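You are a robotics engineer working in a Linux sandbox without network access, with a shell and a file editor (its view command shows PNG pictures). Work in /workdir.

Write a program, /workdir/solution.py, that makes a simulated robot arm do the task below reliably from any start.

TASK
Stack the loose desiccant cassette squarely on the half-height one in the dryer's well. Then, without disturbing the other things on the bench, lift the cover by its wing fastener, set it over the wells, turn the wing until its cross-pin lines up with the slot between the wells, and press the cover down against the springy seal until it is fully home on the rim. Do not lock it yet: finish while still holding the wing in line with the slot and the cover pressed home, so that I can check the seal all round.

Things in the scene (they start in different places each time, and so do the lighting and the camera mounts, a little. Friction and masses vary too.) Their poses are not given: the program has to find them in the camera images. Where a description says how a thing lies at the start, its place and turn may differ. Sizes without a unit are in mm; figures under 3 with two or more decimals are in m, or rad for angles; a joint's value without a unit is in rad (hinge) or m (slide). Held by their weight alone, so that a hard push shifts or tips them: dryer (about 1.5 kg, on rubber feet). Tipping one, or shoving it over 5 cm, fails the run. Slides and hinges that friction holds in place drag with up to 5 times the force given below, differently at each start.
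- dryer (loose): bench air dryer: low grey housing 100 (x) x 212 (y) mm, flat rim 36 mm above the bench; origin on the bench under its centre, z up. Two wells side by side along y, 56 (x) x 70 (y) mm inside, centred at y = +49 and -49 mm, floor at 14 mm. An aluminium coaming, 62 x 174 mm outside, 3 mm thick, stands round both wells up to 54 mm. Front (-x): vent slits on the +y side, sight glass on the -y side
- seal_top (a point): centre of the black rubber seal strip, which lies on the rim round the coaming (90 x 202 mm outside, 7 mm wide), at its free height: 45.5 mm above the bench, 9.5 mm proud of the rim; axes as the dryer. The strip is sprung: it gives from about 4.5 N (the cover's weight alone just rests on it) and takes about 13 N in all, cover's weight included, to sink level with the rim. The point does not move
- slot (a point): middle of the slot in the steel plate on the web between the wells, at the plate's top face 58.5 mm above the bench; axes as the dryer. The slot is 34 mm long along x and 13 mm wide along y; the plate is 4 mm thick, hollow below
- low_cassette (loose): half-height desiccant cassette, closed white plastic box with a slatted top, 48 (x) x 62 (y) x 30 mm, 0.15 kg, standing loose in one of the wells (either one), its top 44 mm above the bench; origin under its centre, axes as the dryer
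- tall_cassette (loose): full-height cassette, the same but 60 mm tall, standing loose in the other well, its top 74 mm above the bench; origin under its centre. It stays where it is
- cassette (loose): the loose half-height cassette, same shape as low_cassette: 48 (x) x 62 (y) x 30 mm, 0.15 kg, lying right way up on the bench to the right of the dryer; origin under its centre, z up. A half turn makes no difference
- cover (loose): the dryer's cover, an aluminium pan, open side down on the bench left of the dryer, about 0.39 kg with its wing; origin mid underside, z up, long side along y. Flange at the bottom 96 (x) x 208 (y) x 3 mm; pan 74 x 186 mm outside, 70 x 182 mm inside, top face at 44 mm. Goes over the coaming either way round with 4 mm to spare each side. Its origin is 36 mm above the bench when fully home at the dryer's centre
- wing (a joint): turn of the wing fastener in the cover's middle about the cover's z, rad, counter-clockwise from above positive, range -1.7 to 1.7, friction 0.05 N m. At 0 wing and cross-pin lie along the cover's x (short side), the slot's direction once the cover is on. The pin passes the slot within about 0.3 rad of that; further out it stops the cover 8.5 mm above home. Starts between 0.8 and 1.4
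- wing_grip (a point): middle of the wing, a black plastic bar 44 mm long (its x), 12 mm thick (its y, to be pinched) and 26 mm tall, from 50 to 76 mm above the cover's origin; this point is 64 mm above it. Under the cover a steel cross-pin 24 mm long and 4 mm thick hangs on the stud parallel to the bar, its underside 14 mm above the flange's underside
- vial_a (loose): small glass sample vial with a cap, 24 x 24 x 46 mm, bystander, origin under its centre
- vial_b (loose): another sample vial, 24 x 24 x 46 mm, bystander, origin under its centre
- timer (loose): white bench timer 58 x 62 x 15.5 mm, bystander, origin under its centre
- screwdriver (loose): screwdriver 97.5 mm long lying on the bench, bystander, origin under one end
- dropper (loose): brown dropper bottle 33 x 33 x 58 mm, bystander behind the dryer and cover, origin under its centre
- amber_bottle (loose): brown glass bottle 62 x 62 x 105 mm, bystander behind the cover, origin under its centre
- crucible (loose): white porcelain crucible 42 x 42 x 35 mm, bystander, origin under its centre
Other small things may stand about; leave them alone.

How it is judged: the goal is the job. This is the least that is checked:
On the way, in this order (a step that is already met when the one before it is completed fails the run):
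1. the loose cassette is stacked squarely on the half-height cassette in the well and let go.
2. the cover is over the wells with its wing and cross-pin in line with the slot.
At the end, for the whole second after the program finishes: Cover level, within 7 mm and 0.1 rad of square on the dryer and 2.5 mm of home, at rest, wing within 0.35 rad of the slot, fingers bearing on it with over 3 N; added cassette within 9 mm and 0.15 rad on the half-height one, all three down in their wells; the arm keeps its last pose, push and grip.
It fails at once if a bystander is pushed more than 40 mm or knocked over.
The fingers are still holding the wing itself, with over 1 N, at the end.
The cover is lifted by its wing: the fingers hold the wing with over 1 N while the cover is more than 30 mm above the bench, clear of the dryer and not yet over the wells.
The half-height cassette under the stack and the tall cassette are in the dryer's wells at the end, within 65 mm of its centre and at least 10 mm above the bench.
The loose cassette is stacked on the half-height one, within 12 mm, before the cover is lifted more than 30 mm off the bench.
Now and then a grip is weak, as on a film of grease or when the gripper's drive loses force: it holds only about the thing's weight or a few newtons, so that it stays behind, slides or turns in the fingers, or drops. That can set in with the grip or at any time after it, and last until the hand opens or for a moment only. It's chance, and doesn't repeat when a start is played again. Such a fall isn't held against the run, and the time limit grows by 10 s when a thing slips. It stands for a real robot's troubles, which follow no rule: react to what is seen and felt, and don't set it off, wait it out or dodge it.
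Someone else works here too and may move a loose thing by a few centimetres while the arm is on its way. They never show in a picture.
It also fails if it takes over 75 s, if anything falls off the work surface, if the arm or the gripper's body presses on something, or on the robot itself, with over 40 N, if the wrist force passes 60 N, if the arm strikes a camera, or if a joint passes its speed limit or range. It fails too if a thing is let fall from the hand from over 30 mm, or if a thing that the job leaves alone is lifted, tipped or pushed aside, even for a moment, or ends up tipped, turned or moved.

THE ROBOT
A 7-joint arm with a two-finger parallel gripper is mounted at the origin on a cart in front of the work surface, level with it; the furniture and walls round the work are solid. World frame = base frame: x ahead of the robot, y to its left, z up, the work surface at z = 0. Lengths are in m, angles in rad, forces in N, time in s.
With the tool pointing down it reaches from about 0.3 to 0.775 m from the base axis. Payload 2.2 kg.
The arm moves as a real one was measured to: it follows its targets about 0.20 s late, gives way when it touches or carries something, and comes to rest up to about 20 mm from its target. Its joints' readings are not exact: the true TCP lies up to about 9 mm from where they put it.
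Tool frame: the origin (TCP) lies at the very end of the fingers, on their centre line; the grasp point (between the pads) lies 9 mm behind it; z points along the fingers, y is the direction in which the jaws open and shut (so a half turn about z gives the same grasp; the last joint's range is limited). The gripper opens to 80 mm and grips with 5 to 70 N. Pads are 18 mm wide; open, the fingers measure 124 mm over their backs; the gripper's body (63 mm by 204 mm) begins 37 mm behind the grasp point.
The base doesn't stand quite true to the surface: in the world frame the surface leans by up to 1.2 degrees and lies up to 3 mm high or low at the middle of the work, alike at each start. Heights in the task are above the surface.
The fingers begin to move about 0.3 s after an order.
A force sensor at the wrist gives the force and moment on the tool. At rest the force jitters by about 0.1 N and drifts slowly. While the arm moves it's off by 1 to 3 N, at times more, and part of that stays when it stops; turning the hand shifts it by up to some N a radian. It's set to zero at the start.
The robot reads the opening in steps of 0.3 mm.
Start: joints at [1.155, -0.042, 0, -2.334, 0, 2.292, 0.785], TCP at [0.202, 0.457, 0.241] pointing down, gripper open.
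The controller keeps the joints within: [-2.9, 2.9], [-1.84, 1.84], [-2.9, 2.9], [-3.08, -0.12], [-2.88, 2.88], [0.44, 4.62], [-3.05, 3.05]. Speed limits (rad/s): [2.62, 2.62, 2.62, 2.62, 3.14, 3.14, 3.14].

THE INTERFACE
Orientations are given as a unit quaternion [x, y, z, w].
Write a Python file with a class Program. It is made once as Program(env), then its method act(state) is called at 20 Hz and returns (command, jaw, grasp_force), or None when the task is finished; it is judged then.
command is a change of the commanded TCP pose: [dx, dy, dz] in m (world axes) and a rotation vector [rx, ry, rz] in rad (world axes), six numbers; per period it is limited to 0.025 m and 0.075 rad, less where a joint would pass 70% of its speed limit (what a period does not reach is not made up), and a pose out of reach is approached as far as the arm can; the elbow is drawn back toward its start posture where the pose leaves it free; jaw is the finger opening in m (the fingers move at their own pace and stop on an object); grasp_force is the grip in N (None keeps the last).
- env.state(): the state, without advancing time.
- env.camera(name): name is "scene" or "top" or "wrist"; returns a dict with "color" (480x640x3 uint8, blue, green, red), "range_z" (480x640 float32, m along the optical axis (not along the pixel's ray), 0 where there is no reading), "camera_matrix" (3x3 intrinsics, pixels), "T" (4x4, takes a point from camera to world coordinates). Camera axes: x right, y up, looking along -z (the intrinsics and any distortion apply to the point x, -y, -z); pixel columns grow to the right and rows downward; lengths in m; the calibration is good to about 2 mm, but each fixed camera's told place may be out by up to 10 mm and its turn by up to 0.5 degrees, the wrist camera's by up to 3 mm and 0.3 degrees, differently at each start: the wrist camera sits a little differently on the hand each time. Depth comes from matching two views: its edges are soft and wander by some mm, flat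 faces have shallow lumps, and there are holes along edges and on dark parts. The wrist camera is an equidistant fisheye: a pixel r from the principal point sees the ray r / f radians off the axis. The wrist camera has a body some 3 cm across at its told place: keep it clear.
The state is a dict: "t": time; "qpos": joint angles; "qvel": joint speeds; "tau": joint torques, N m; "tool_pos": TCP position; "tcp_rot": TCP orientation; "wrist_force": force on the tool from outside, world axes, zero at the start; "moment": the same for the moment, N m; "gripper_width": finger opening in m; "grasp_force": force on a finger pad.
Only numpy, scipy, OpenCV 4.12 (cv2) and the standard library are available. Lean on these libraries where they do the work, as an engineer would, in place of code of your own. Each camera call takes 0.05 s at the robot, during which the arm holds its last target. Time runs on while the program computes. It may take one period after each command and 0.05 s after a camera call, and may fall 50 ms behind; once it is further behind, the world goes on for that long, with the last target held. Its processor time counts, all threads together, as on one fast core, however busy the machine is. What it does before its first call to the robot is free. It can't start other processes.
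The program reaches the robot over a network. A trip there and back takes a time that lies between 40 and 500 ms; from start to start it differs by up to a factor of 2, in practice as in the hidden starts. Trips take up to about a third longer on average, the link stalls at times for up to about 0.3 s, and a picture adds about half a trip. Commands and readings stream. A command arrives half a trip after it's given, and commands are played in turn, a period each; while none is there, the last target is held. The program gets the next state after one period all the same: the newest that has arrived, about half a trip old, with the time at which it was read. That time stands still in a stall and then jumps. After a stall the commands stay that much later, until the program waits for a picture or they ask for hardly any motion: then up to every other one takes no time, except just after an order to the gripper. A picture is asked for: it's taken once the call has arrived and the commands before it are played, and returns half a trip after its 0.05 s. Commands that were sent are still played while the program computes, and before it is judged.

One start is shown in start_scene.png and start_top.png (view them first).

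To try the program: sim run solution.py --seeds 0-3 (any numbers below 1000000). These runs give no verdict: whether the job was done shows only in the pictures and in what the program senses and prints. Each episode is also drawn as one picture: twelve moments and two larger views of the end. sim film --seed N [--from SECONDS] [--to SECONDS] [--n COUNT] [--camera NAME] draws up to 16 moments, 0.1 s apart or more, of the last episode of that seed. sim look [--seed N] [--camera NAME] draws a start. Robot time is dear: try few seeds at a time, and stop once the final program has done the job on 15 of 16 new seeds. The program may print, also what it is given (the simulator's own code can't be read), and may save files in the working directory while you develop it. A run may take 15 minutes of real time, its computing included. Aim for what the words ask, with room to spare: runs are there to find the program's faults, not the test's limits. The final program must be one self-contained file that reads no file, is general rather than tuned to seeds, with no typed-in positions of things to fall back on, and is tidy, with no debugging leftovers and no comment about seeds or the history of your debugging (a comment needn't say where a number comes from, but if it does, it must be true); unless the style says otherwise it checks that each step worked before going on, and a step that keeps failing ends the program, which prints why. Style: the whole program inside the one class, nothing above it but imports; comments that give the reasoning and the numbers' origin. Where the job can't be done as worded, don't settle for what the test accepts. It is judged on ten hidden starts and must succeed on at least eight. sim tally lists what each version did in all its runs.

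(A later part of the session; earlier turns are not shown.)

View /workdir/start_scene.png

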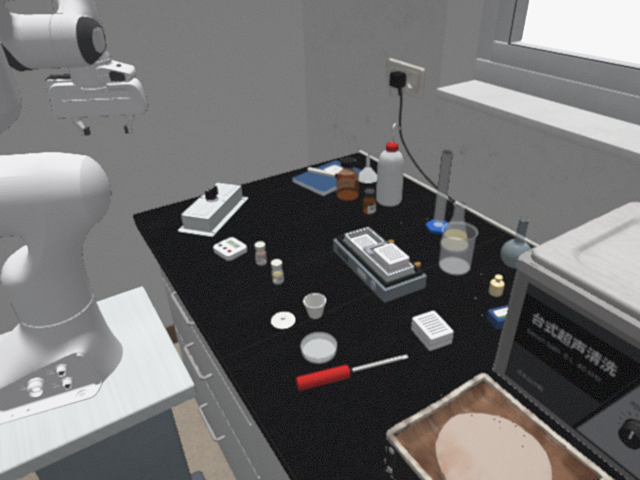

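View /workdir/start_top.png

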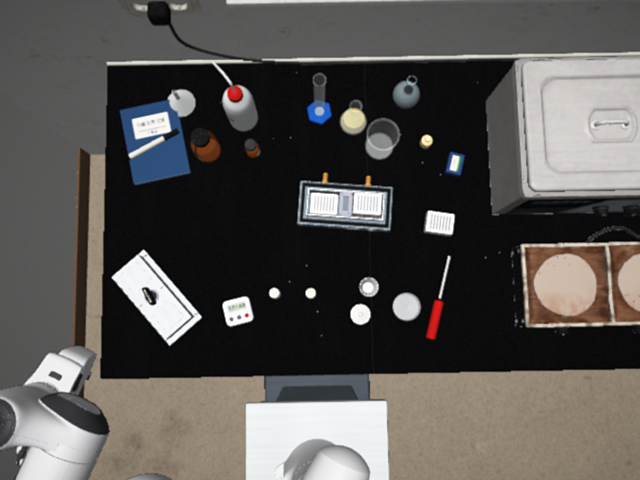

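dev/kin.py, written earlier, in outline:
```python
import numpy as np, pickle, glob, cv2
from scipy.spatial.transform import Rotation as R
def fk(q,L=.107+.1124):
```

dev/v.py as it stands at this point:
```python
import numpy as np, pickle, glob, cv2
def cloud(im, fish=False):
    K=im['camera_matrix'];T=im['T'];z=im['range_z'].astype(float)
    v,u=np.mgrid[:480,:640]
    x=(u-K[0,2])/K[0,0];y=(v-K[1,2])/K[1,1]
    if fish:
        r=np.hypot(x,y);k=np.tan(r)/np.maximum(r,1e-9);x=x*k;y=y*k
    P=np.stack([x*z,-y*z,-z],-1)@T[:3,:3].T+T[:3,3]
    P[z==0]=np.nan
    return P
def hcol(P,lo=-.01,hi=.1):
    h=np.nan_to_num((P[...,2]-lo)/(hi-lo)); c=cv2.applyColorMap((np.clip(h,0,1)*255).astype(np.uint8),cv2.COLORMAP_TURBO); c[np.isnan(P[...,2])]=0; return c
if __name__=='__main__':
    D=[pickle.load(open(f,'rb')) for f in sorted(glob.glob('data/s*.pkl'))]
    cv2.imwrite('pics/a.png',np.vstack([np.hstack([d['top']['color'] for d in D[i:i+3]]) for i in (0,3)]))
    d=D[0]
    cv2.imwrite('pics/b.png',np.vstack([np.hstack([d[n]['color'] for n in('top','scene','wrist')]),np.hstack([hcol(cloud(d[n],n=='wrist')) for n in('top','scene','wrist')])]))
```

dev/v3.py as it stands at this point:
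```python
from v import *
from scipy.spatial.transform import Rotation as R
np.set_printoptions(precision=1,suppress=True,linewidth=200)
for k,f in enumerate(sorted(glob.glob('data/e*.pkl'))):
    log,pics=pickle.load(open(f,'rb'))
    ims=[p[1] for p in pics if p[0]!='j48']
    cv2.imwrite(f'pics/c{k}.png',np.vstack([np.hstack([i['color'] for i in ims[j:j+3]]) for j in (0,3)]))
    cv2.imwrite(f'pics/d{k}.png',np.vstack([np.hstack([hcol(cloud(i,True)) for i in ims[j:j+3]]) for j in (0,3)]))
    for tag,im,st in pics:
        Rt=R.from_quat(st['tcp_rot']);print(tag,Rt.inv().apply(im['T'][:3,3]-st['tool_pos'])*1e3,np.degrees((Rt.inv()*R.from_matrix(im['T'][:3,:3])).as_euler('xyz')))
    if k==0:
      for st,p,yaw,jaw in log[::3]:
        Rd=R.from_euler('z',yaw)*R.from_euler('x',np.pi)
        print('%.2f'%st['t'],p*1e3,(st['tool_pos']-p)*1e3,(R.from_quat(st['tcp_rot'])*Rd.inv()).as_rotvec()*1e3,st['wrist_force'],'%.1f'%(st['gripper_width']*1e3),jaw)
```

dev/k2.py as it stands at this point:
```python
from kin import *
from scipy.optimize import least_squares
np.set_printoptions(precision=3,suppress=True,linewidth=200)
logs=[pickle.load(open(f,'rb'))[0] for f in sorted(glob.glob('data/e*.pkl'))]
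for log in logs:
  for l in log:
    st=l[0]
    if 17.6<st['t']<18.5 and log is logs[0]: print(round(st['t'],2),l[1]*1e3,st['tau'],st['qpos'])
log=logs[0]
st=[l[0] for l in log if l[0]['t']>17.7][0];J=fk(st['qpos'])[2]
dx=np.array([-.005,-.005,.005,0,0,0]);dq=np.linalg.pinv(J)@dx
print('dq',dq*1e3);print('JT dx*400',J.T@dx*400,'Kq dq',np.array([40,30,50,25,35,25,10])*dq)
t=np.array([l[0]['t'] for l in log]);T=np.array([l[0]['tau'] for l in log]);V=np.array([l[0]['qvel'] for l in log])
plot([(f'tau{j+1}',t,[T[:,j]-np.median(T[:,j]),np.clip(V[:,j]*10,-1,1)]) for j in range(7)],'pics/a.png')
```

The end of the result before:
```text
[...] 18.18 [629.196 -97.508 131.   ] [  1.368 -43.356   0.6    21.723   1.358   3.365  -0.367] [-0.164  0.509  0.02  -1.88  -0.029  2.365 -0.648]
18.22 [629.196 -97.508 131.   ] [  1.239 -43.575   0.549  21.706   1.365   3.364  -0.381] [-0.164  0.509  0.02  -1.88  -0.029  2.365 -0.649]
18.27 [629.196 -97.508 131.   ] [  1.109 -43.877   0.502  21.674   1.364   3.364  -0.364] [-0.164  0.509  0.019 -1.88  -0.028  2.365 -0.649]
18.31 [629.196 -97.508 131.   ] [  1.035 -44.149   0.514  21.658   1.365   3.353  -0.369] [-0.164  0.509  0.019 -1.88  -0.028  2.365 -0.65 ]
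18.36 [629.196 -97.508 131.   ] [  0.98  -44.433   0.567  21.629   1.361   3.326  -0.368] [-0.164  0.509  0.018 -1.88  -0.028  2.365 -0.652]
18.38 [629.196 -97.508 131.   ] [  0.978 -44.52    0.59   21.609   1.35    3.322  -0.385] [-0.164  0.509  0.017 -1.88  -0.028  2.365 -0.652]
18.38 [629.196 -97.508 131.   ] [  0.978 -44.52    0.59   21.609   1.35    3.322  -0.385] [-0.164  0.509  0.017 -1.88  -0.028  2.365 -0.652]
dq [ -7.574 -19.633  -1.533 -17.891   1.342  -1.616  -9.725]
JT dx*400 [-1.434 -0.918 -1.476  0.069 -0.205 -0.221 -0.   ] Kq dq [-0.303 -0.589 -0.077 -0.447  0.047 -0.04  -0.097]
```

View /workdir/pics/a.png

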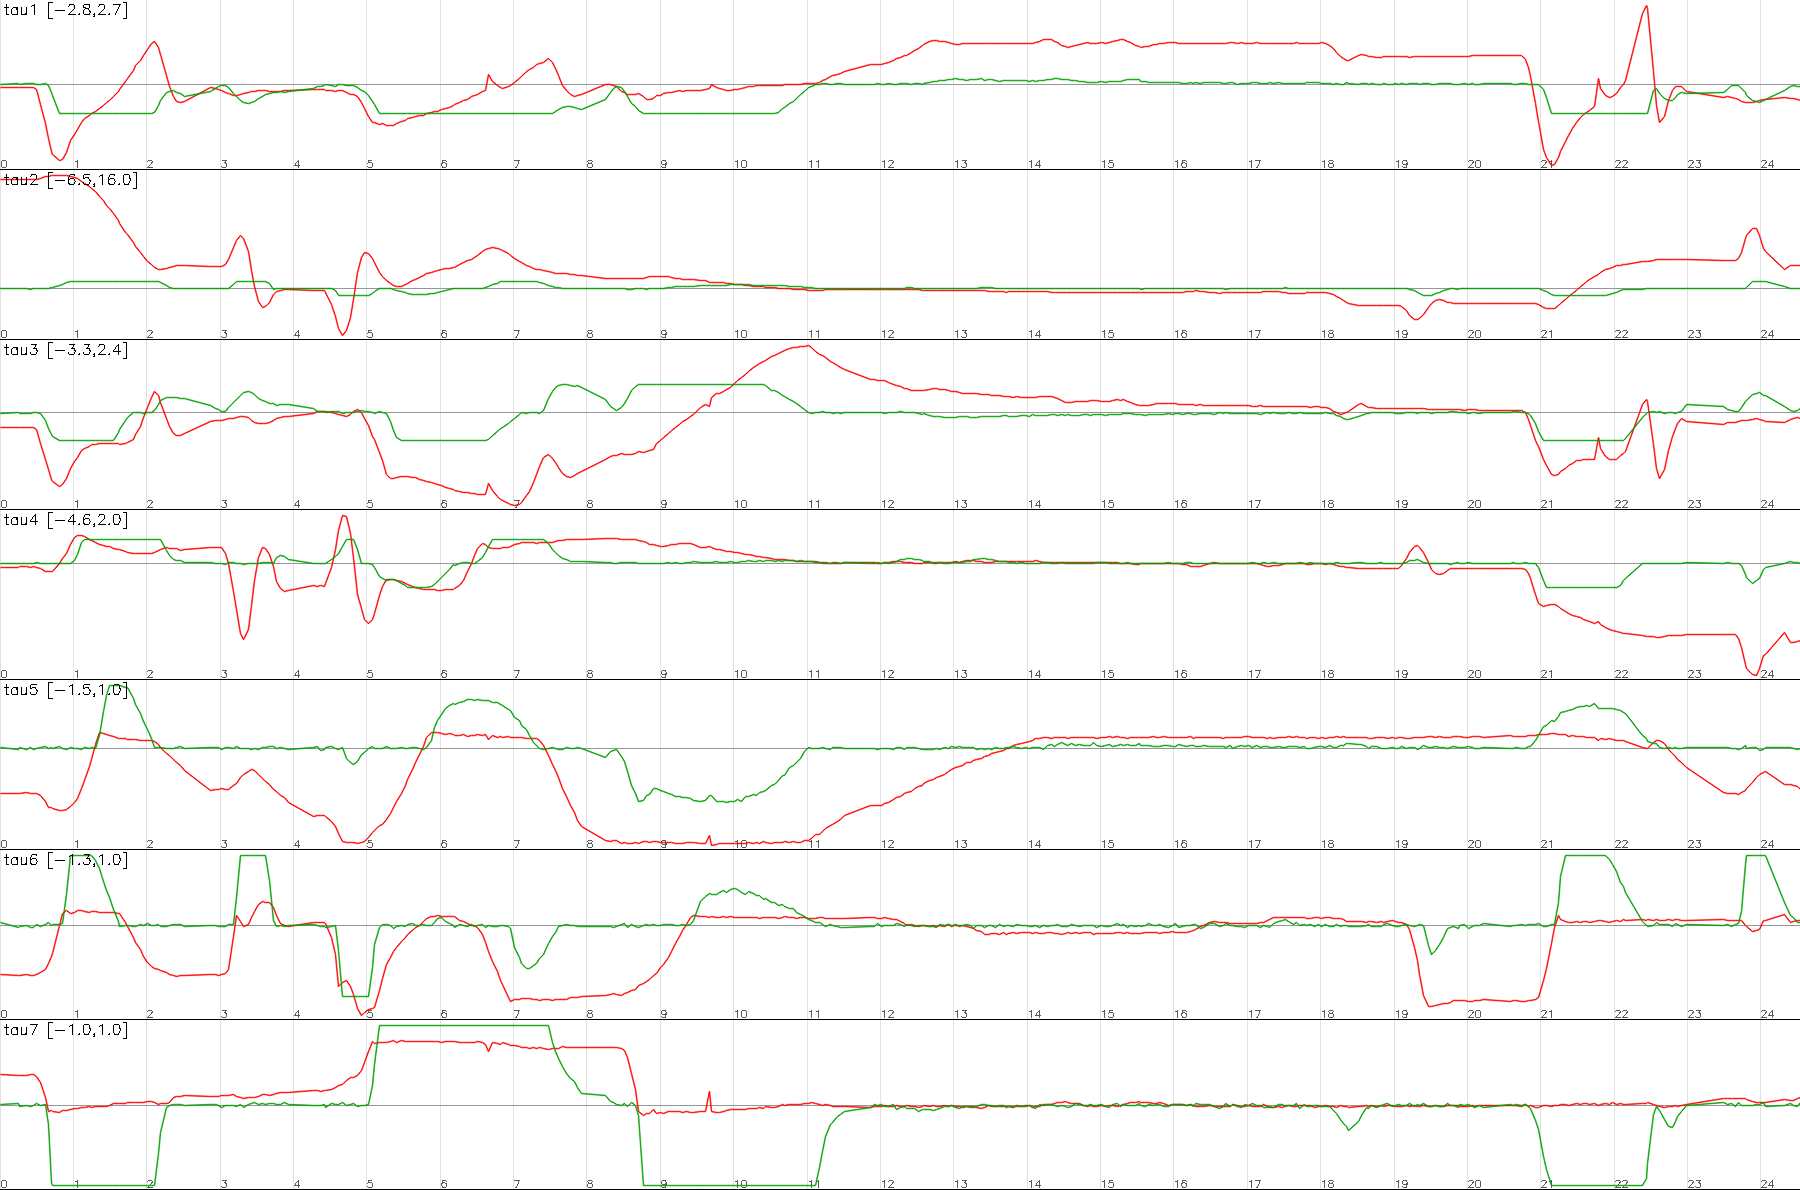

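```bash
cd /workdir; cat > dev/arm.py <<'E'
from kin import *
KQ=np.array([40,30,50,25,35,25,10.]);DQ=np.array([4,6,5,5,3,2,1.]);Q0=np.array([1.155,-.042,0,-2.334,0,2.292,.785])
def frames(q):
    T=np.eye(4);out=[]
    for (a,d,s),t in zip(DH,q):
        ca,sa=(1,0) if s==0 else (0,s);c,n=np.cos(t),np.sin(t)
        T=T@np.array([[c,-n,0,a],[n*ca,c*ca,-sa,-sa*d],[n*sa,c*sa,ca,ca*d],[0,0,0,1]]);out.append(T)
    return out
MS=[(4.97,(0,0,-.04)),(.65,(0,-.03,0)),(3.23,(.03,.04,-.07)),(3.59,(-.05,.1,.03)),(1.23,(-.01,.04,-.04)),(1.67,(.06,-.01,-.01)),(1.6,(0,0,.11))]
def mass(q):
    F=frames(q);Z=np.array([f[:3,2] for f in F]);O=np.array([f[:3,3] for f in F]);M=np.eye(7)*.1
    for i,(m,c) in enumerate(MS):
        p=F[i][:3,:3]@c+O[i];J=np.cross(Z,p-O).T;J[:,i+1:]=0;W=Z.T.copy();W[:,i+1:]=0;M+=m*J.T@J+.01*W.T@W
    return M
class Arm:
    def __init__(s,f,kx=400,kr=15,null=.016,ds=1.,back=.1124,bias=np.zeros(7),q0=Q0):
        s.f=f;s.Kx=np.array([kx]*3+[kr]*3);s.null=null;s.ds=ds;s.back=back;s.bias=bias
        s.q=q0.copy();s.v=np.zeros(7);s.qd=q0.copy();s.p,s.R,_=fk(q0);s.F=np.zeros(6);s.fr=np.zeros(7)
    def step(s,c):
        s.p=s.p+c[:3];s.R=R.from_rotvec(c[3:]).as_matrix()@s.R;old=s.qd.copy()
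        p,Rm,J=fk(s.qd);Ji=np.linalg.pinv(J)
        s.qd=s.qd+Ji@np.r_[s.p-p,R.from_matrix(s.R@Rm.T).as_rotvec()]+s.null*(np.eye(7)-Ji@J)@(Q0-s.qd)
        p,Rm,J=fk(s.qd);s.qd+=Ji@np.r_[s.p-p,R.from_matrix(s.R@Rm.T).as_rotvec()]
        Jt=fk(s.q)[2];J=fk(s.q,.2194-s.back)[2];K=np.diag(KQ)+J.T@(s.Kx[:,None]*J);D=s.ds*(np.diag(DQ)+J.T@(np.array([37,37,37,2,2,2])[:,None]*J));M=mass(s.q)
        n=4;dt=.05/n;A=np.linalg.inv(M/dt+D+K*dt);dg=np.diag(A)
        for i in range(n):
            v=A@(M@s.v/dt+K@(old+(s.qd-old)*(i+1)/n-s.q)+Jt.T@s.F+s.bias+s.fr)
            for it in range(4):
                for j in range(7):
                    x=min(max(s.fr[j]-v[j]/dg[j],-s.f[j]),s.f[j]);v+=A[:,j]*(x-s.fr[j]);s.fr[j]=x
            s.v=v;s.q=s.q+v*dt
def mk(x): return Arm(np.abs(x[:7]),x[7]*100,x[8]*10,x[9]*.01,x[10],x[11]*.1,np.array([0,x[12],0,x[13],0,x[14],0]))
def replay(x,log,lag):
    a=mk(x);P=np.array([np.r_[l[1],0,0,l[2]] for l in log]);C=np.diff(np.vstack([[.202,.457,.241,0,0,1.155],P]),axis=0);t=np.array([l[0]['t'] for l in log])
    ti=t.copy()
    for i in range(len(t)-2,0,-1):
        ti[i]=ti[i+1]-.05 if t[i+1]-t[i]<.16 or t[i]==t[i-1] or True and not any(abs(t[i+1]-b)<1e-3 for b in PT[id(log)]) else t[i]
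    Q=[];T=[];now=ti[1]-.05
    for i,c in enumerate(C):
        while i>1 and now<ti[i]-.075: a.step(np.zeros(6));now+=.05;Q.append(a.q);T.append(now)
        a.step(c);now+=.05;Q.append(a.q);T.append(now)
    Q=np.array(Q);return t,np.array([np.interp(t,np.array(T)+x[lag]*.1,Q[:,j]) for j in range(7)]).T
D=[pickle.load(open(f,'rb')) for f in sorted(glob.glob('data/e*.pkl'))];PT={}
for log,pics in D:
    t=np.array([l[0]['t'] for l in log]);PT[id(log)]=[t[np.searchsorted(t,p[2]['t']-1e-3)] for p in pics]
def res(x):
    out=[]
    for k,(log,_) in enumerate(D):
        t,Q=replay(x,log,15+k);M=np.array([l[0]['qpos'] for l in log]);w=1/(1+np.abs([l[0]['qvel'] for l in log]).max(1)*8)
        out.append(((Q-M)*w[:,None]*1e3).ravel())
    return np.concatenate(out)
if __name__=='__main__':
    from scipy.optimize import least_squares
    from multiprocessing import Pool
    np.set_printoptions(precision=2,suppress=True,linewidth=200)
    x=np.array([.8,1,.8,1,.75,.55,.38,4,1.5,1.6,1,1.124,0,0,0,1.7,1.7])
    with Pool(4) as P:
        def jac(x):
            r=P.map(res,[x]+[x+.03*e for e in np.eye(len(x))]);return (np.array(r[1:])-r[0]).T/.03
        print(res(x).std());o=least_squares(res,x,jac,loss='soft_l1',f_scale=2,max_nfev=14)
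    print(o.x,o.fun.std());np.save('data/x.npy',o.x)
    log=D[0][0];t,Q=replay(o.x,log,15);M=np.array([l[0]['qpos'] for l in log]);P=np.array([l[1] for l in log]);P=P[np.maximum(np.arange(len(P))-8,0)]
    A=np.array([fk(q)[0] for q in Q]);B=np.array([fk(q)[0] for q in M])
    plot([('xyz'[j],t,[np.clip((A-P)[:,j]*1e3,-20,20),np.clip((B-P)[:,j]*1e3,-20,20)]) for j in range(3)]+[(f'q{j+1}',t,[(Q-M)[:,j]*1e3]) for j in (2,4,5)],'pics/a.png')
E
time OMP_NUM_THREADS=1 python3 dev/arm.py
```

View /workdir/pics/a.png

```text
Traceback (most recent call last):
  File "/workdir/dev/arm.py", line 45, in <module>
    t=np.array([l[0]['t'] for l in log]);PT[id(log)]=[t[np.searchsorted(t,p[2]['t']-1e-3)] for p in pics]
                                                      ~^^^^^^^^^^^^^^^^^^^^^^^^^^^^^^^^^^^
IndexError: index 448 is out of bounds for axis 0 with size 448

real	0m0.599s
user	0m0.324s
sys	0m0.091s
```

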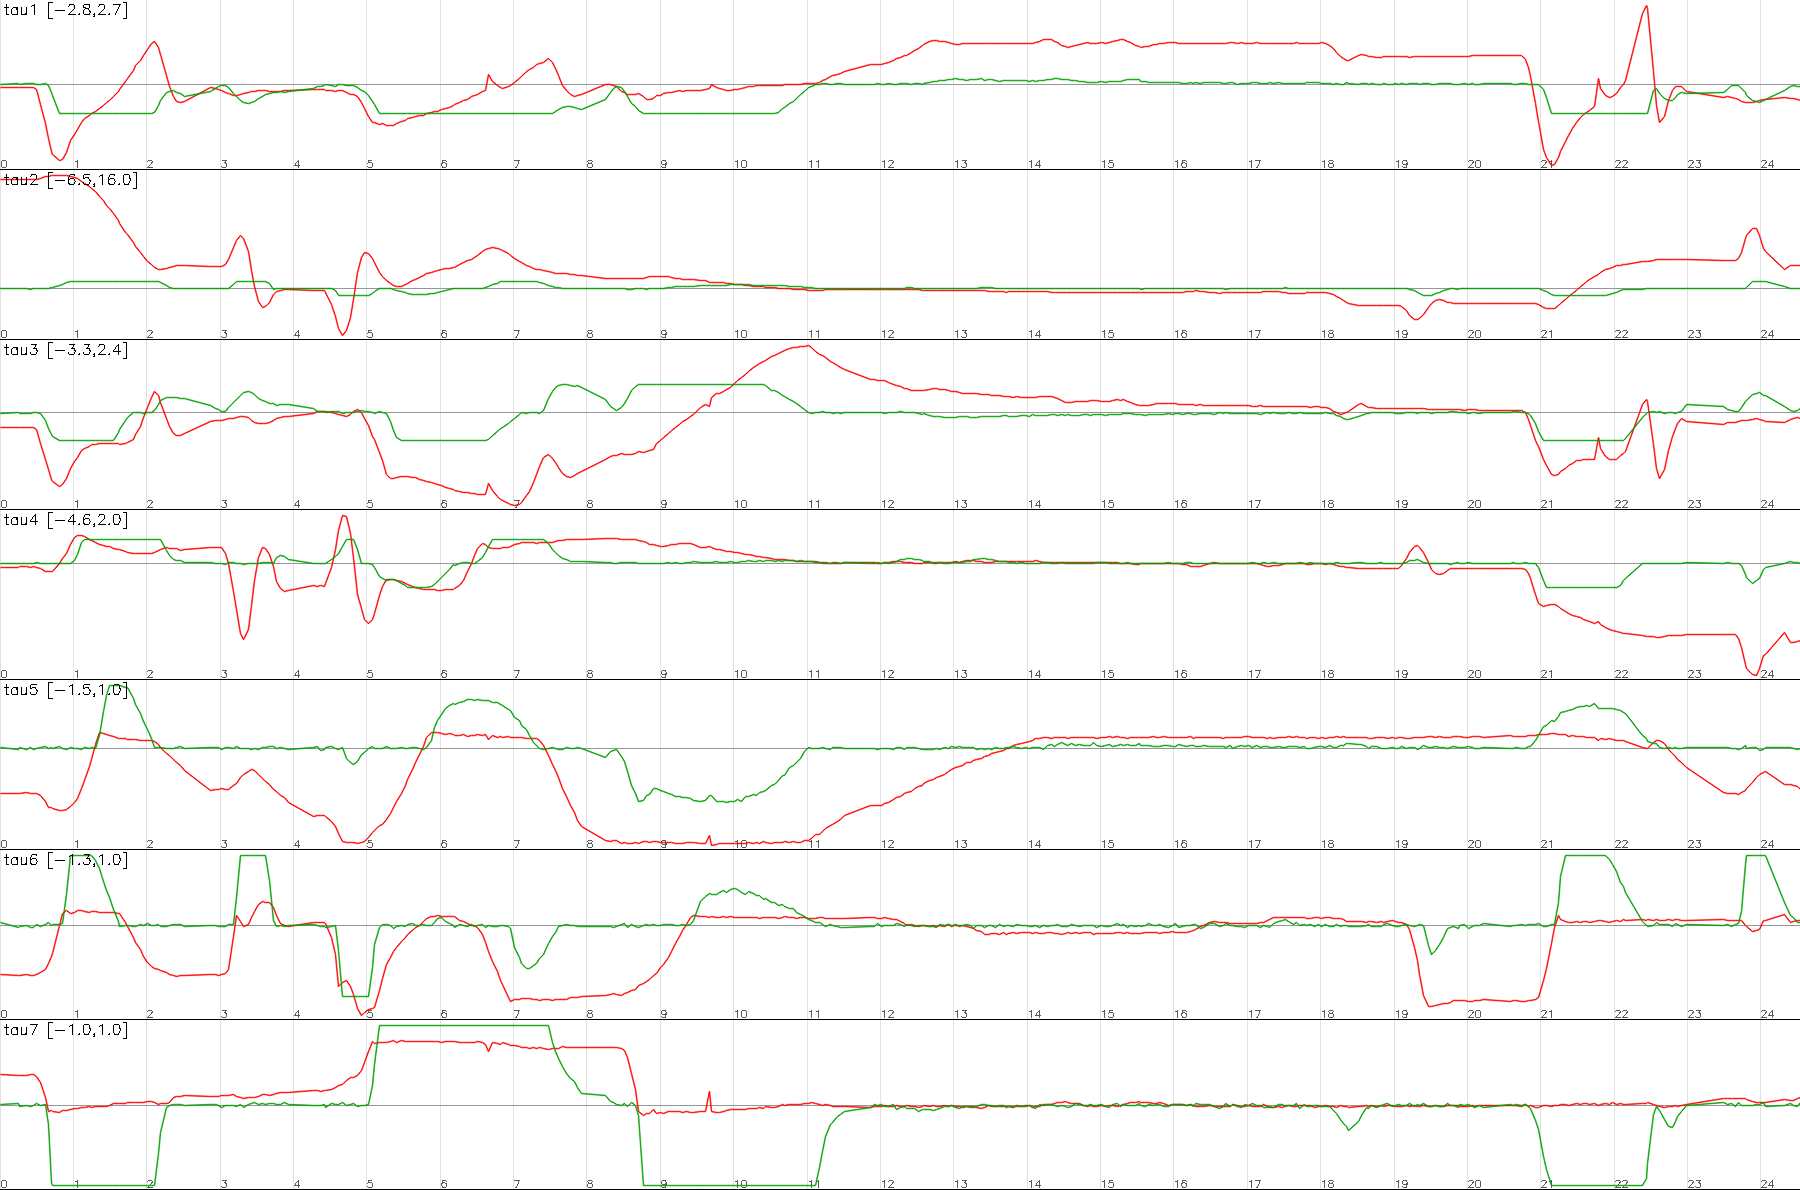

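```bash
cd /workdir; python3 - <<'E'
s=open('dev/arm.py').read()
a=s.index("    ti=t.copy()");b=s.index("    Q=[];T=[]")
s=s[:a]+"""    ti=t.copy();ti[0]=t[1]-.05
    for i in range(1,len(t)): ti[i]=PT[id(log)].get(i,ti[i-1]+.05)
"""+s[b:]
s=s.replace("PT[id(log)]=[t[np.searchsorted(t,p[2]['t']-1e-3)] for p in pics]","PT[id(log)]={int(np.searchsorted(t,p[2]['t']-.1))-1:p[2]['t'] for p in pics}")
s=s.replace("now=ti[1]-.05","now=ti[0]").replace("now<ti[i]-.075","now<ti[i]-.025")
open('dev/arm.py','w').write(s)
E
time OMP_NUM_THREADS=1 python3 dev/arm.py
```

View /workdir/pics/a.png

```text
112.01181487560662
[-0.04  1.2  -0.02  0.68 -0.02  0.69  3.93  4.    3.09  4.4   1.23  1.34 -0.16  0.01  0.21  1.62  1.89] 97.89297374728177

real	1m18.163s
user	3m23.945s
sys	0m0.197s
```

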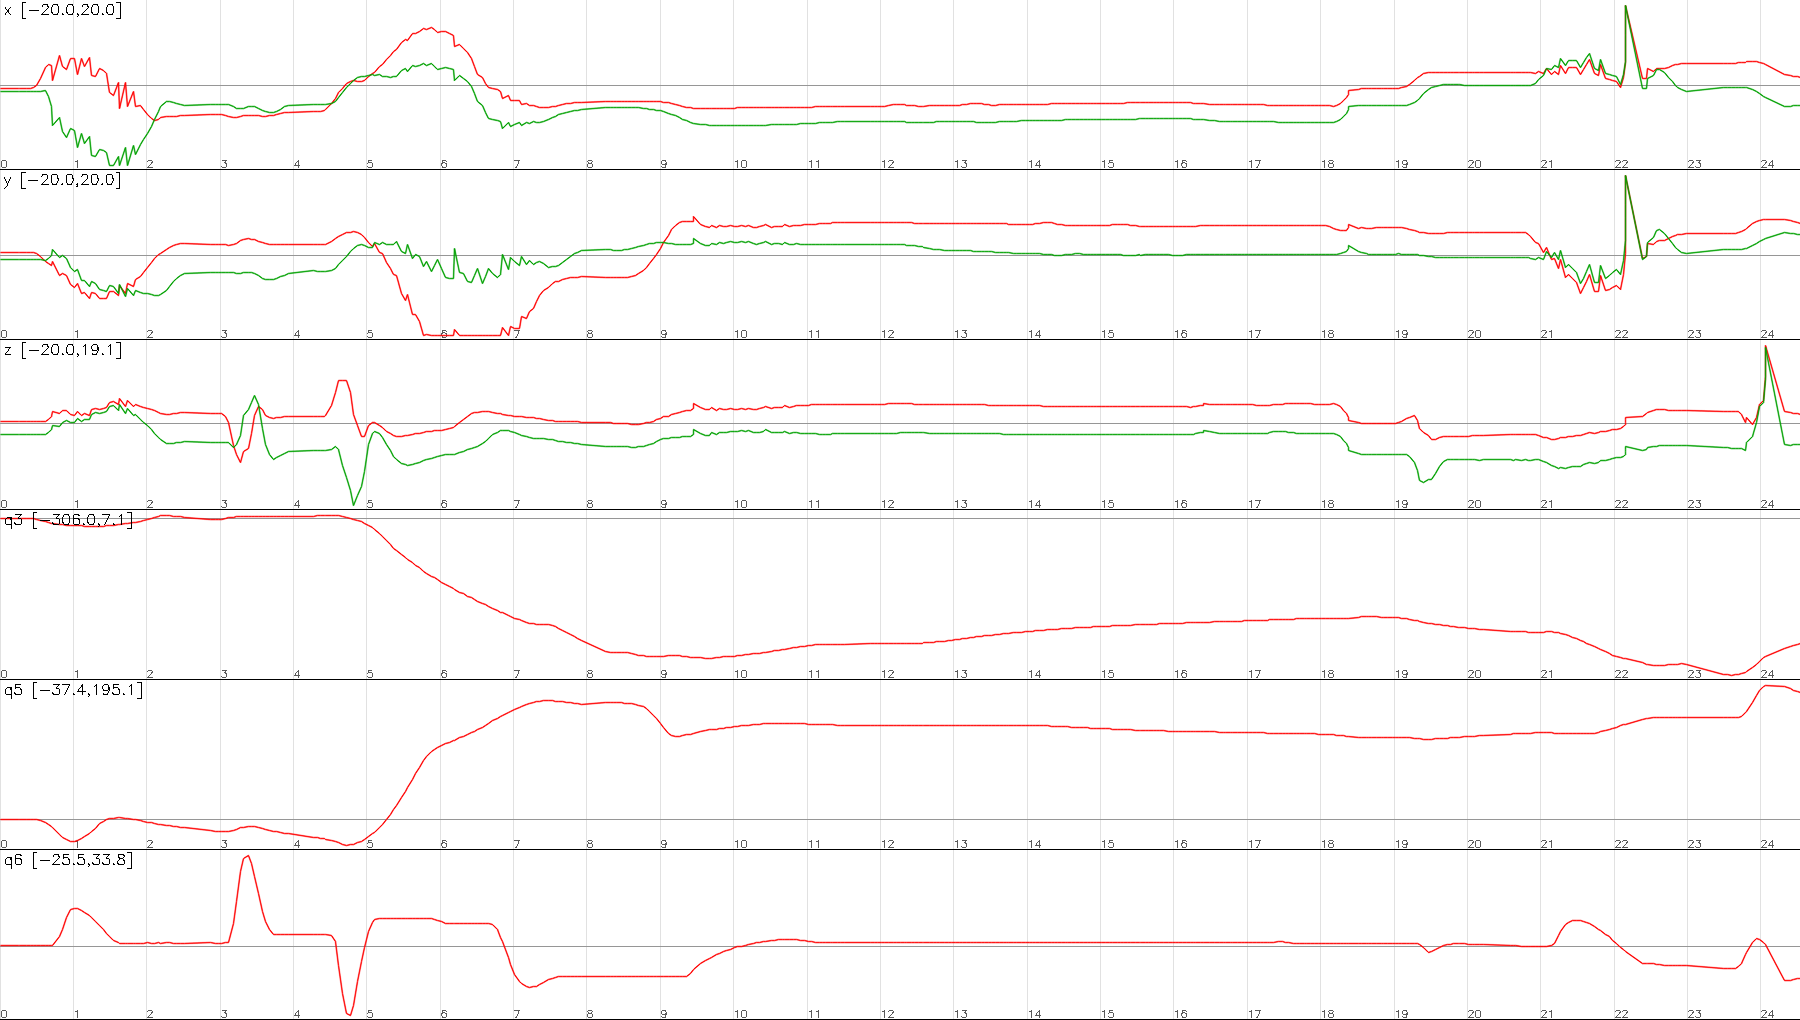

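```bash
cd /workdir; python3 - <<'E'
s=open('dev/arm.py').read()
s=s.replace("@(Q0-s.qd)","@((Q0-s.qd)*np.array([0,0,1,0,0,0,0]))")
s=s.replace("def mk(x): return Arm(np.abs(x[:7]),x[7]*100,x[8]*10,x[9]*.01,x[10],x[11]*.1,np.array([0,x[12],0,x[13],0,x[14],0]))",
"""QM=np.array([1.1549,-.03928,1e-4,-2.33807,0,2.29177,.7854])
def mk(x):
    a=Arm(np.abs(x[:7]),x[7]*100,x[8]*10,x[9]*.01,x[10],x[11]*.1,np.array([0,x[12],0,x[13],0,x[14],0]),Q0+x[17]*(QM-Q0));a.q=QM.copy();return a""")
s=s.replace("4,1.5,1.6,1,1.124,0,0,0,1.7,1.7]","4,1.5,4.,1,.5,0,0,0,1.7,1.7,.8]").replace("max_nfev=14","max_nfev=22")
open('dev/arm.py','w').write(s)
E
time OMP_NUM_THREADS=1 python3 dev/arm.py
```

View /workdir/pics/a.png

```text
5.464139067341155
[ 0.58  1.25  0.44  0.83  0.87  0.62  0.43  4.88  1.86  3.99  1.27  1.27  2.32 -1.51 -0.58  2.4   2.23 -0.02] 2.2323177605656466

real	1m34.087s
user	4m11.292s
sys	0m0.190s
```

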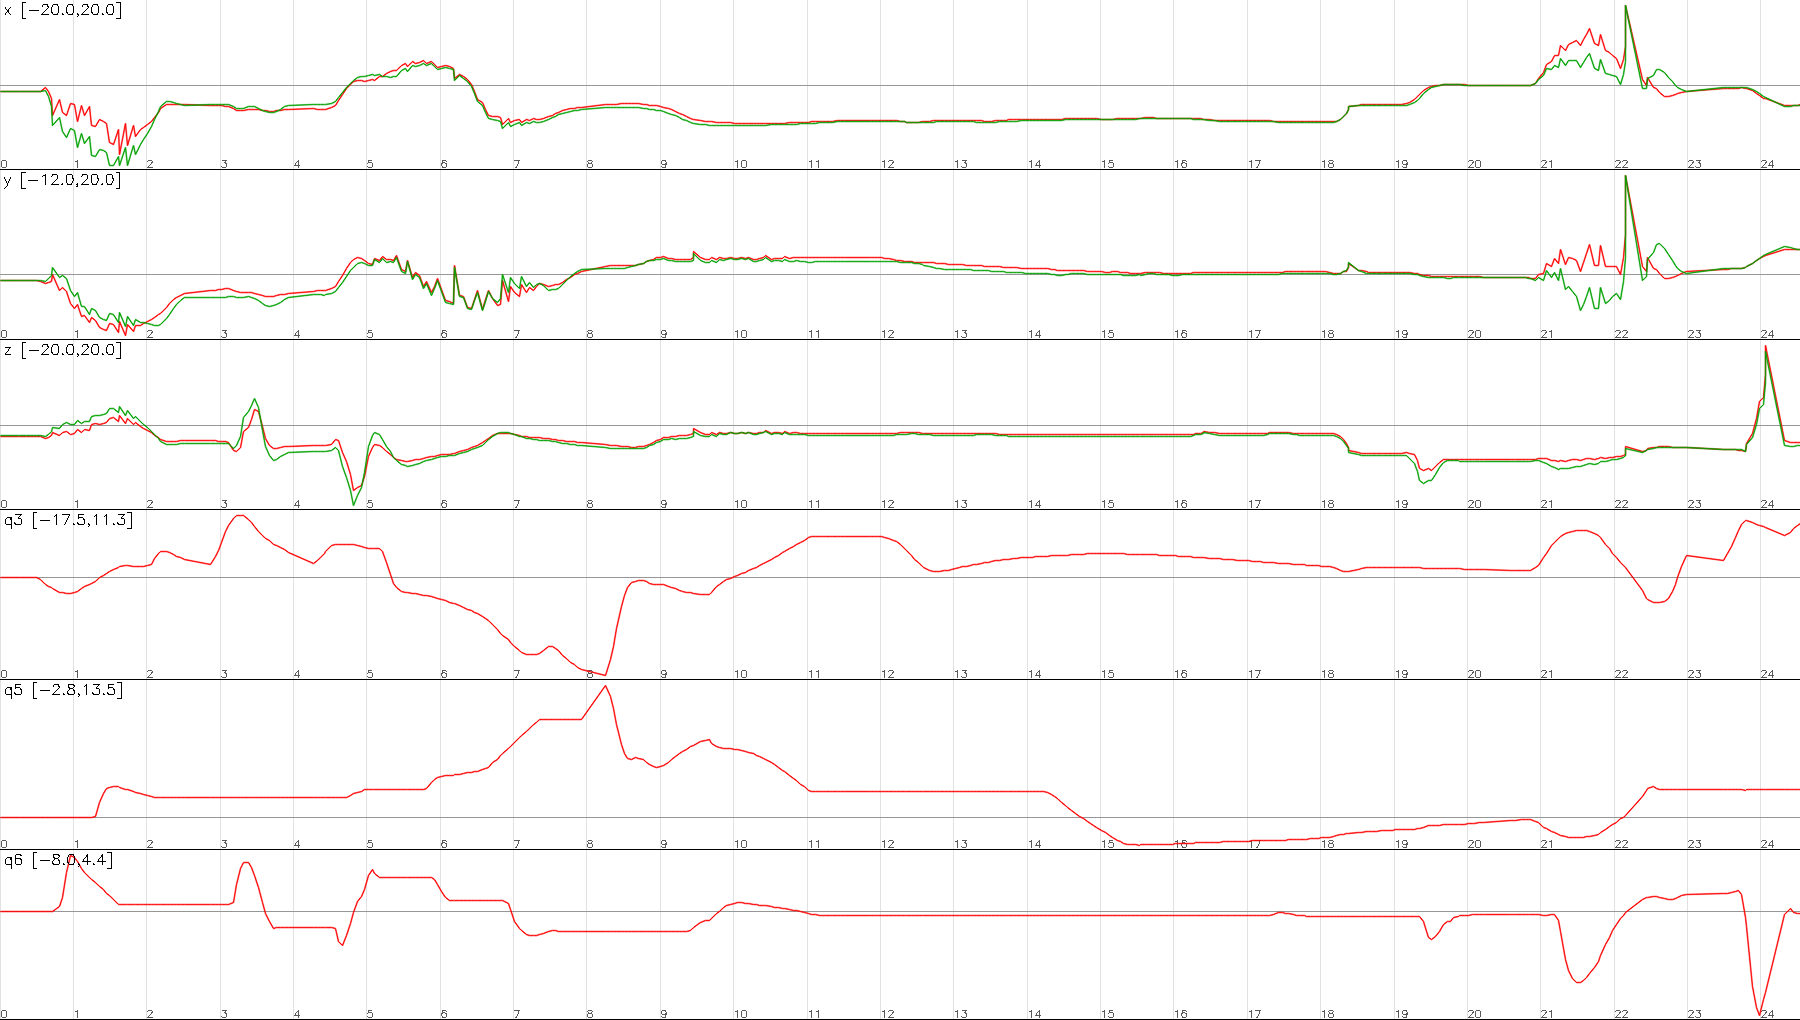

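```bash
cd /workdir; cat > dev/ctl.py <<'E'
from arm import *
from multiprocessing import Pool
X=np.load('data/x.npy')
def trial(a):
    (comp,eps,ki,vel),lag,seed,draw=a
    rg=np.random.default_rng(seed);x=X.copy();x[:7]*=rg.uniform(.88,1.12,7);arm=mk(x)
    load=rg.uniform(0,3.8);arm.F[2]=-load*rg.uniform(.8,1.2)
    tgt=np.array([rg.uniform(.42,.64),rg.uniform(-.3,.3),.13]);yaw=rg.uniform(0,1.6);d=np.r_[rg.normal(0,.006,2),0]
    way=[(tgt,yaw,45),(tgt,yaw,18),(tgt+d-[0,0,.025],yaw,14),(tgt+d-[0,0,.025],yaw,16),(tgt+d-[0,0,.055],yaw,24),(tgt+d-[0,0,.055],yaw,16),(tgt+d,yaw,20),(tgt+d,yaw,16)]
    p,y=arm.p.copy(),1.155;refs=[]
    for q,w,n in way:
        for i in range(1,n+1): u=i/n;u=u*u*(3-2*u);refs.append((p+(q-p)*u,y+(w-y)*u))
        p,y=q,w
    cp,cR=arm.p.copy(),R.from_matrix(arm.R);hist=[(arm.q,arm.v)]*lag;I=np.zeros(6);s=np.zeros(7);E=[]
    f=np.abs(X[:7]);Kx=np.array([490]*3+[18.6]*3)
    for k,(p,y) in enumerate(refs):
        q,v=hist[-lag];mp,mR,J=fk(q);Rr=R.from_euler('xz',[np.pi,y]);e=np.r_[p-mp,(Rr*R.from_matrix(mR).inv()).as_rotvec()]
        Jf=fk(q,.2194-.127)[2];K=np.diag(KQ)+Jf.T@(Kx[:,None]*Jf)
        s+=.5*(np.tanh((np.linalg.pinv(J)@e+vel*v)/eps)-s)
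        po,yo=refs[max(k-lag-4,0)]
        if np.linalg.norm((po-p)[:2])<.002 and abs(yo-y)<.01:
            g=np.clip(e,-np.r_[[.004]*3,[.015]*3],np.r_[[.004]*3,[.015]*3])*ki*.05
            if abs(po[2]-p[2])>.001: g[2]=0
            I+=g
        off=J@np.linalg.solve(K,comp*f*s+J[2]*(load+4))+I
        np_,nR=p+off[:3],R.from_rotvec(off[3:])*Rr
        arm.step(np.r_[np_-cp,(nR*cp_inv(cR)).as_rotvec()]);cp,cR=np_,nR;hist.append((arm.q,arm.v))
        tp,tR,_=fk(arm.q);E.append(np.r_[tp-p,(R.from_matrix(tR)*Rr.inv()).as_rotvec()]*1e3)
    E=np.array(E)
    if draw: return E
    L=np.hypot(E[:,0],E[:,1]);return [L[92],L[93:133].max(),L[110],L[133:155].max(),abs(E[132,2]),np.hypot(*E[110,3:5]),abs(E[110,5])]
cp_inv=lambda r:r.inv()
if __name__=='__main__':
    np.set_printoptions(precision=1,suppress=True,linewidth=200)
    with Pool(4) as P:
        for par in [(0,.002,0,0),(0,.002,1,0),(.8,.002,0,0),(1,.002,0,0),(1,.001,0,0),(1,.004,0,0),(.9,.002,.5,0),(.9,.002,1,0),(.8,.001,.7,0),(.9,.002,.5,.1),(.9,.002,.5,-.1),(1.1,.003,.5,0)]:
            o=[]
            for lag in (3,6,11):
                r=np.array(P.map(trial,[(par,lag,s,0) for s in range(12)]));o.append(np.percentile(r,85,axis=0))
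            print(par,*o)
    E=[trial(((.9,.002,.5,0),6,s,1)) for s in range(4)];t=np.arange(len(E[0]))*.05
    plot([(str(j),t,[np.clip(e[:,j],-10*(1+j//3),10*(1+j//3)) for e in E]) for j in range(6)],'pics/a.png')
E
time OMP_NUM_THREADS=1 python3 dev/ctl.py
```

View /workdir/pics/a.png

```text
(0, 0.002, 0, 0) [ 6.6  7.5  7.   7.   3.9 20.1  8.8] [ 6.6  7.5  7.   7.   4.  20.2  8.9] [ 6.5  7.5  6.9  7.   4.  20.3  8.9]
(0, 0.002, 1, 0) [2.  1.9 1.4 8.8 1.3 4.  1.5] [2.5 2.3 1.4 9.4 1.7 3.7 1.3] [ 3.7  3.6  1.7 10.2  2.7  5.2  2.3]
(0.8, 0.002, 0, 0) [1.7 2.7 2.4 2.2 1.1 9.5 2.3] [ 1.6  2.8  2.5  2.3  1.3 10.4  3.3] [ 1.4  2.8  2.3  2.2  1.3 10.1  3.1]
(1, 0.002, 0, 0) [1.2 2.1 1.9 1.4 1.4 6.4 2.2] [1.3 2.2 2.1 2.1 1.6 8.3 5.2] [1.1 2.3 2.1 1.7 1.2 7.9 3.8]
(1, 0.001, 0, 0) [1.  1.9 1.9 1.6 1.4 6.7 1.8] [1.3 2.1 2.  2.2 1.4 8.7 3.2] [1.  2.2 2.1 1.6 1.3 7.8 4.1]
(1, 0.004, 0, 0) [1.6 2.3 1.8 2.1 1.5 7.1 2.5] [1.5 2.3 2.1 2.1 1.8 8.5 5.3] [1.1 2.4 1.9 1.6 1.2 8.1 4. ]
(0.9, 0.002, 0.5, 0) [0.9 1.5 1.2 2.3 0.5 5.  2.2] [1.4 1.6 1.2 2.5 0.6 5.6 4.9] [1.2 1.7 1.3 2.3 1.  3.8 3.9]
(0.9, 0.002, 1, 0) [0.8 1.3 0.9 2.4 0.6 4.6 1.8] [1.2 1.6 1.  2.5 0.7 5.2 3.2] [1.2 1.9 0.9 2.5 1.1 2.8 5.3]
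(0.8, 0.001, 0.7, 0) [1.  1.7 1.2 2.7 0.9 5.5 3.2] [1.1 1.8 1.4 3.  0.9 5.  4.9] [0.9 1.7 1.2 2.9 1.3 3.  3.1]
(0.9, 0.002, 0.5, 0.1) [1.1 1.5 1.2 2.3 0.7 6.3 2.7] [1.  1.7 1.4 2.7 0.6 8.  4.5] [1.8 1.7 1.2 2.4 1.  9.4 2.6]
(0.9, 0.002, 0.5, -0.1) [1.  1.5 1.3 2.4 0.6 6.4 1.1] [1.3 1.7 1.3 2.4 0.6 6.7 5.3] [1.4 1.8 1.4 2.1 1.1 8.8 6.2]
(1.1, 0.003, 0.5, 0) [1.  1.3 1.1 1.6 0.9 3.  2.4] [1.5 1.6 1.2 1.9 1.  5.1 3.9] [1.2 1.8 1.4 1.9 0.9 2.9 4.3]

real	0m25.805s
user	1m37.060s
sys	0m0.181s
```

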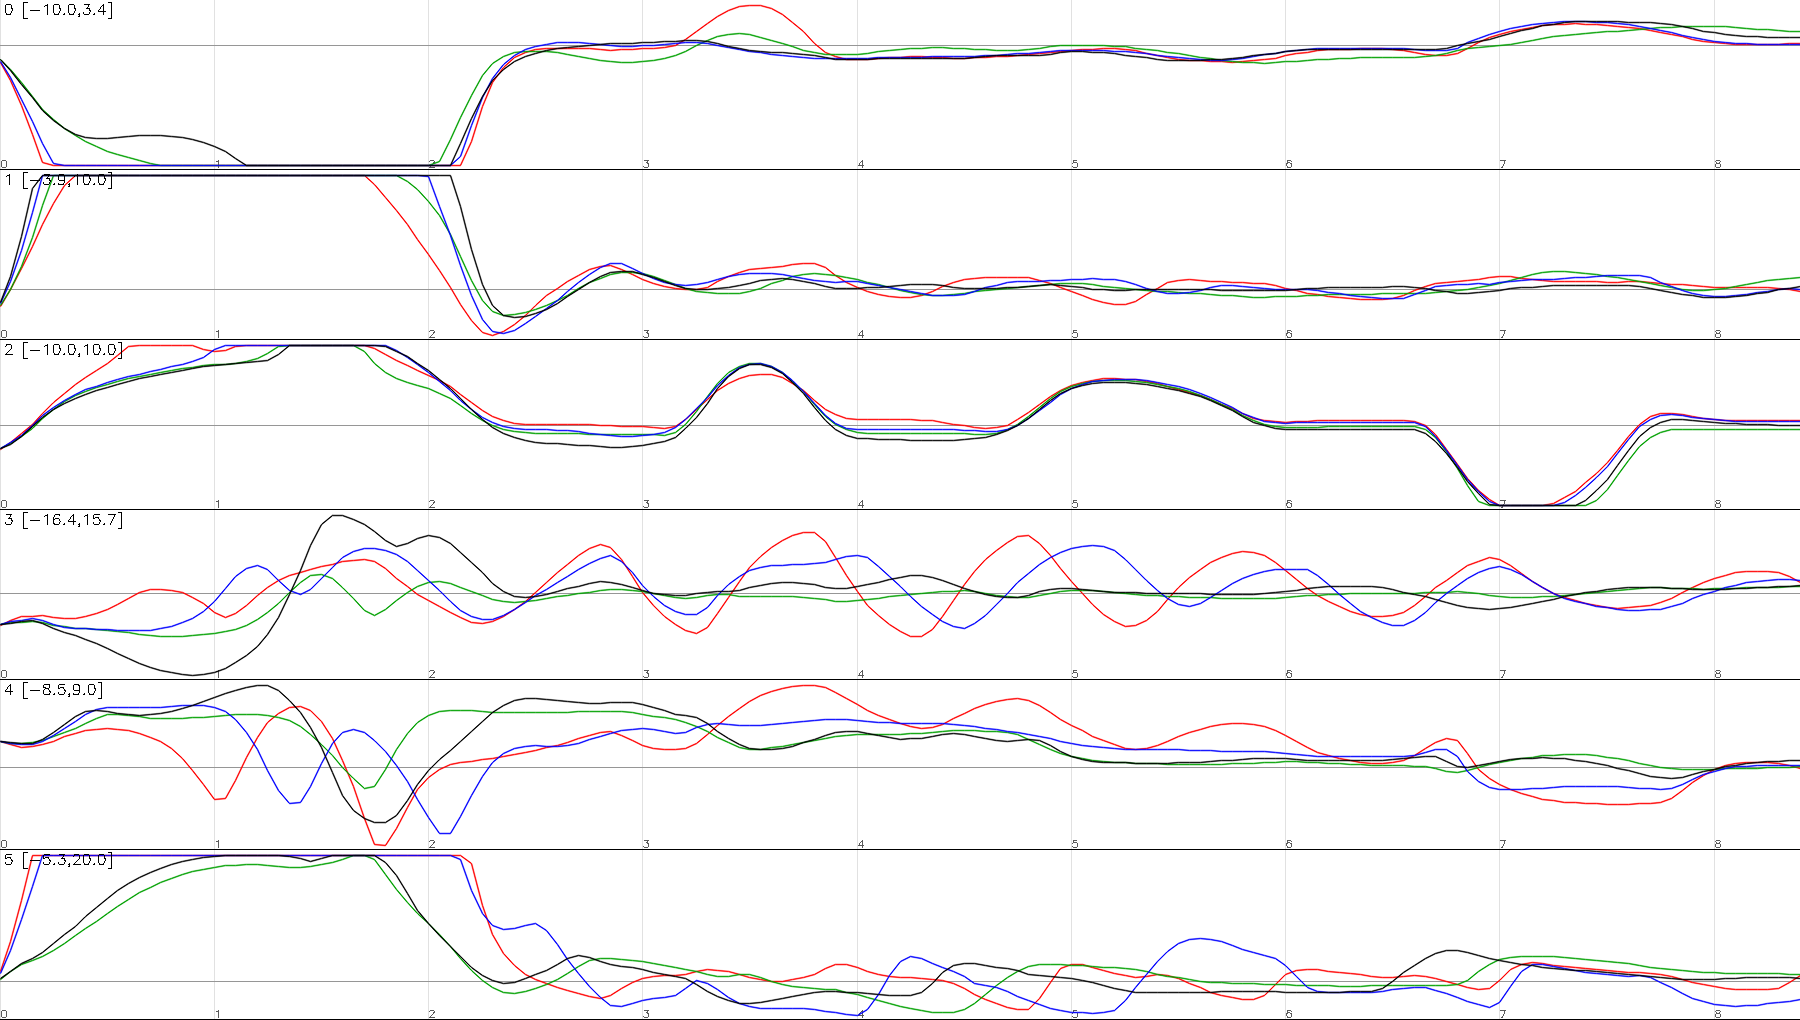

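```bash
cd /workdir; cat > dev/v5.py <<'E'
from v import *
from scipy.spatial.transform import Rotation as R
np.set_printoptions(precision=1,suppress=True,linewidth=200)
ims=[]
for f in sorted(glob.glob('data/s*.pkl')):
    d=pickle.load(open(f,'rb'));st=d['state'];Rt=R.from_quat(st['tcp_rot']).as_matrix();Q=((cloud(d['wrist'],True)-st['tool_pos'])@Rt).reshape(-1,3)*1e3
    Q=Q[np.isfinite(Q[:,0])];o=[]
    for sg in(1,-1):
        m=(Q[:,2]>-15)&(Q[:,2]<-3)&(Q[:,1]*sg>0)&(abs(Q[:,0])<20)&(abs(Q[:,1])<70)
        i=m&(abs(Q[:,0])<4)&(abs(Q[:,1])<45);o.append([np.median(Q[i,1]),np.percentile(Q[m,0],75),np.percentile(Q[(Q[:,0]>5)&(Q[:,0]<12)&(Q[:,2]<10)&(Q[:,2]>-12)&(abs(Q[:,1]*sg-45)<8),2],95)])
    print(np.array(o).ravel(),np.mean(o,0))
im=np.zeros((700,1900,3),np.uint8);m=(Q[:,2]<15)
for q in Q[m]:
    cv2.circle(im,(int(q[1]*5+600),int(q[2]*5+600)),0,(255,255,255));cv2.circle(im,(int(q[0]*5+1500),int(q[2]*5+600)),0,(255,255,255))
for k in range(0,1900,50): im[:,k,1]=90
for k in range(0,700,50): im[k,:,1]=90
cv2.imwrite('pics/a.png',im)
E
python3 dev/v5.py
```

View /workdir/pics/a.png

```text
[ 37.4   8.6  -4.4 -43.    8.3  -4.8] [-2.8  8.4 -4.6]
[ 41.3   7.4  -4.3 -40.6   7.1  -5.1] [ 0.3  7.3 -4.7]
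[ 40.1   7.1  -4.4 -40.9   6.9  -4.2] [-0.4  7.  -4.3]
[ 39.8   9.6  -4.4 -41.2   9.3  -4.8] [-0.7  9.5 -4.6]
[ 39.6   9.7  -2.  -41.1   9.5  -1.9] [-0.7  9.6 -2. ]
[ 40.5  11.2  -1.7 -40.5  11.1  -1.7] [-0.  11.1 -1.7]
```

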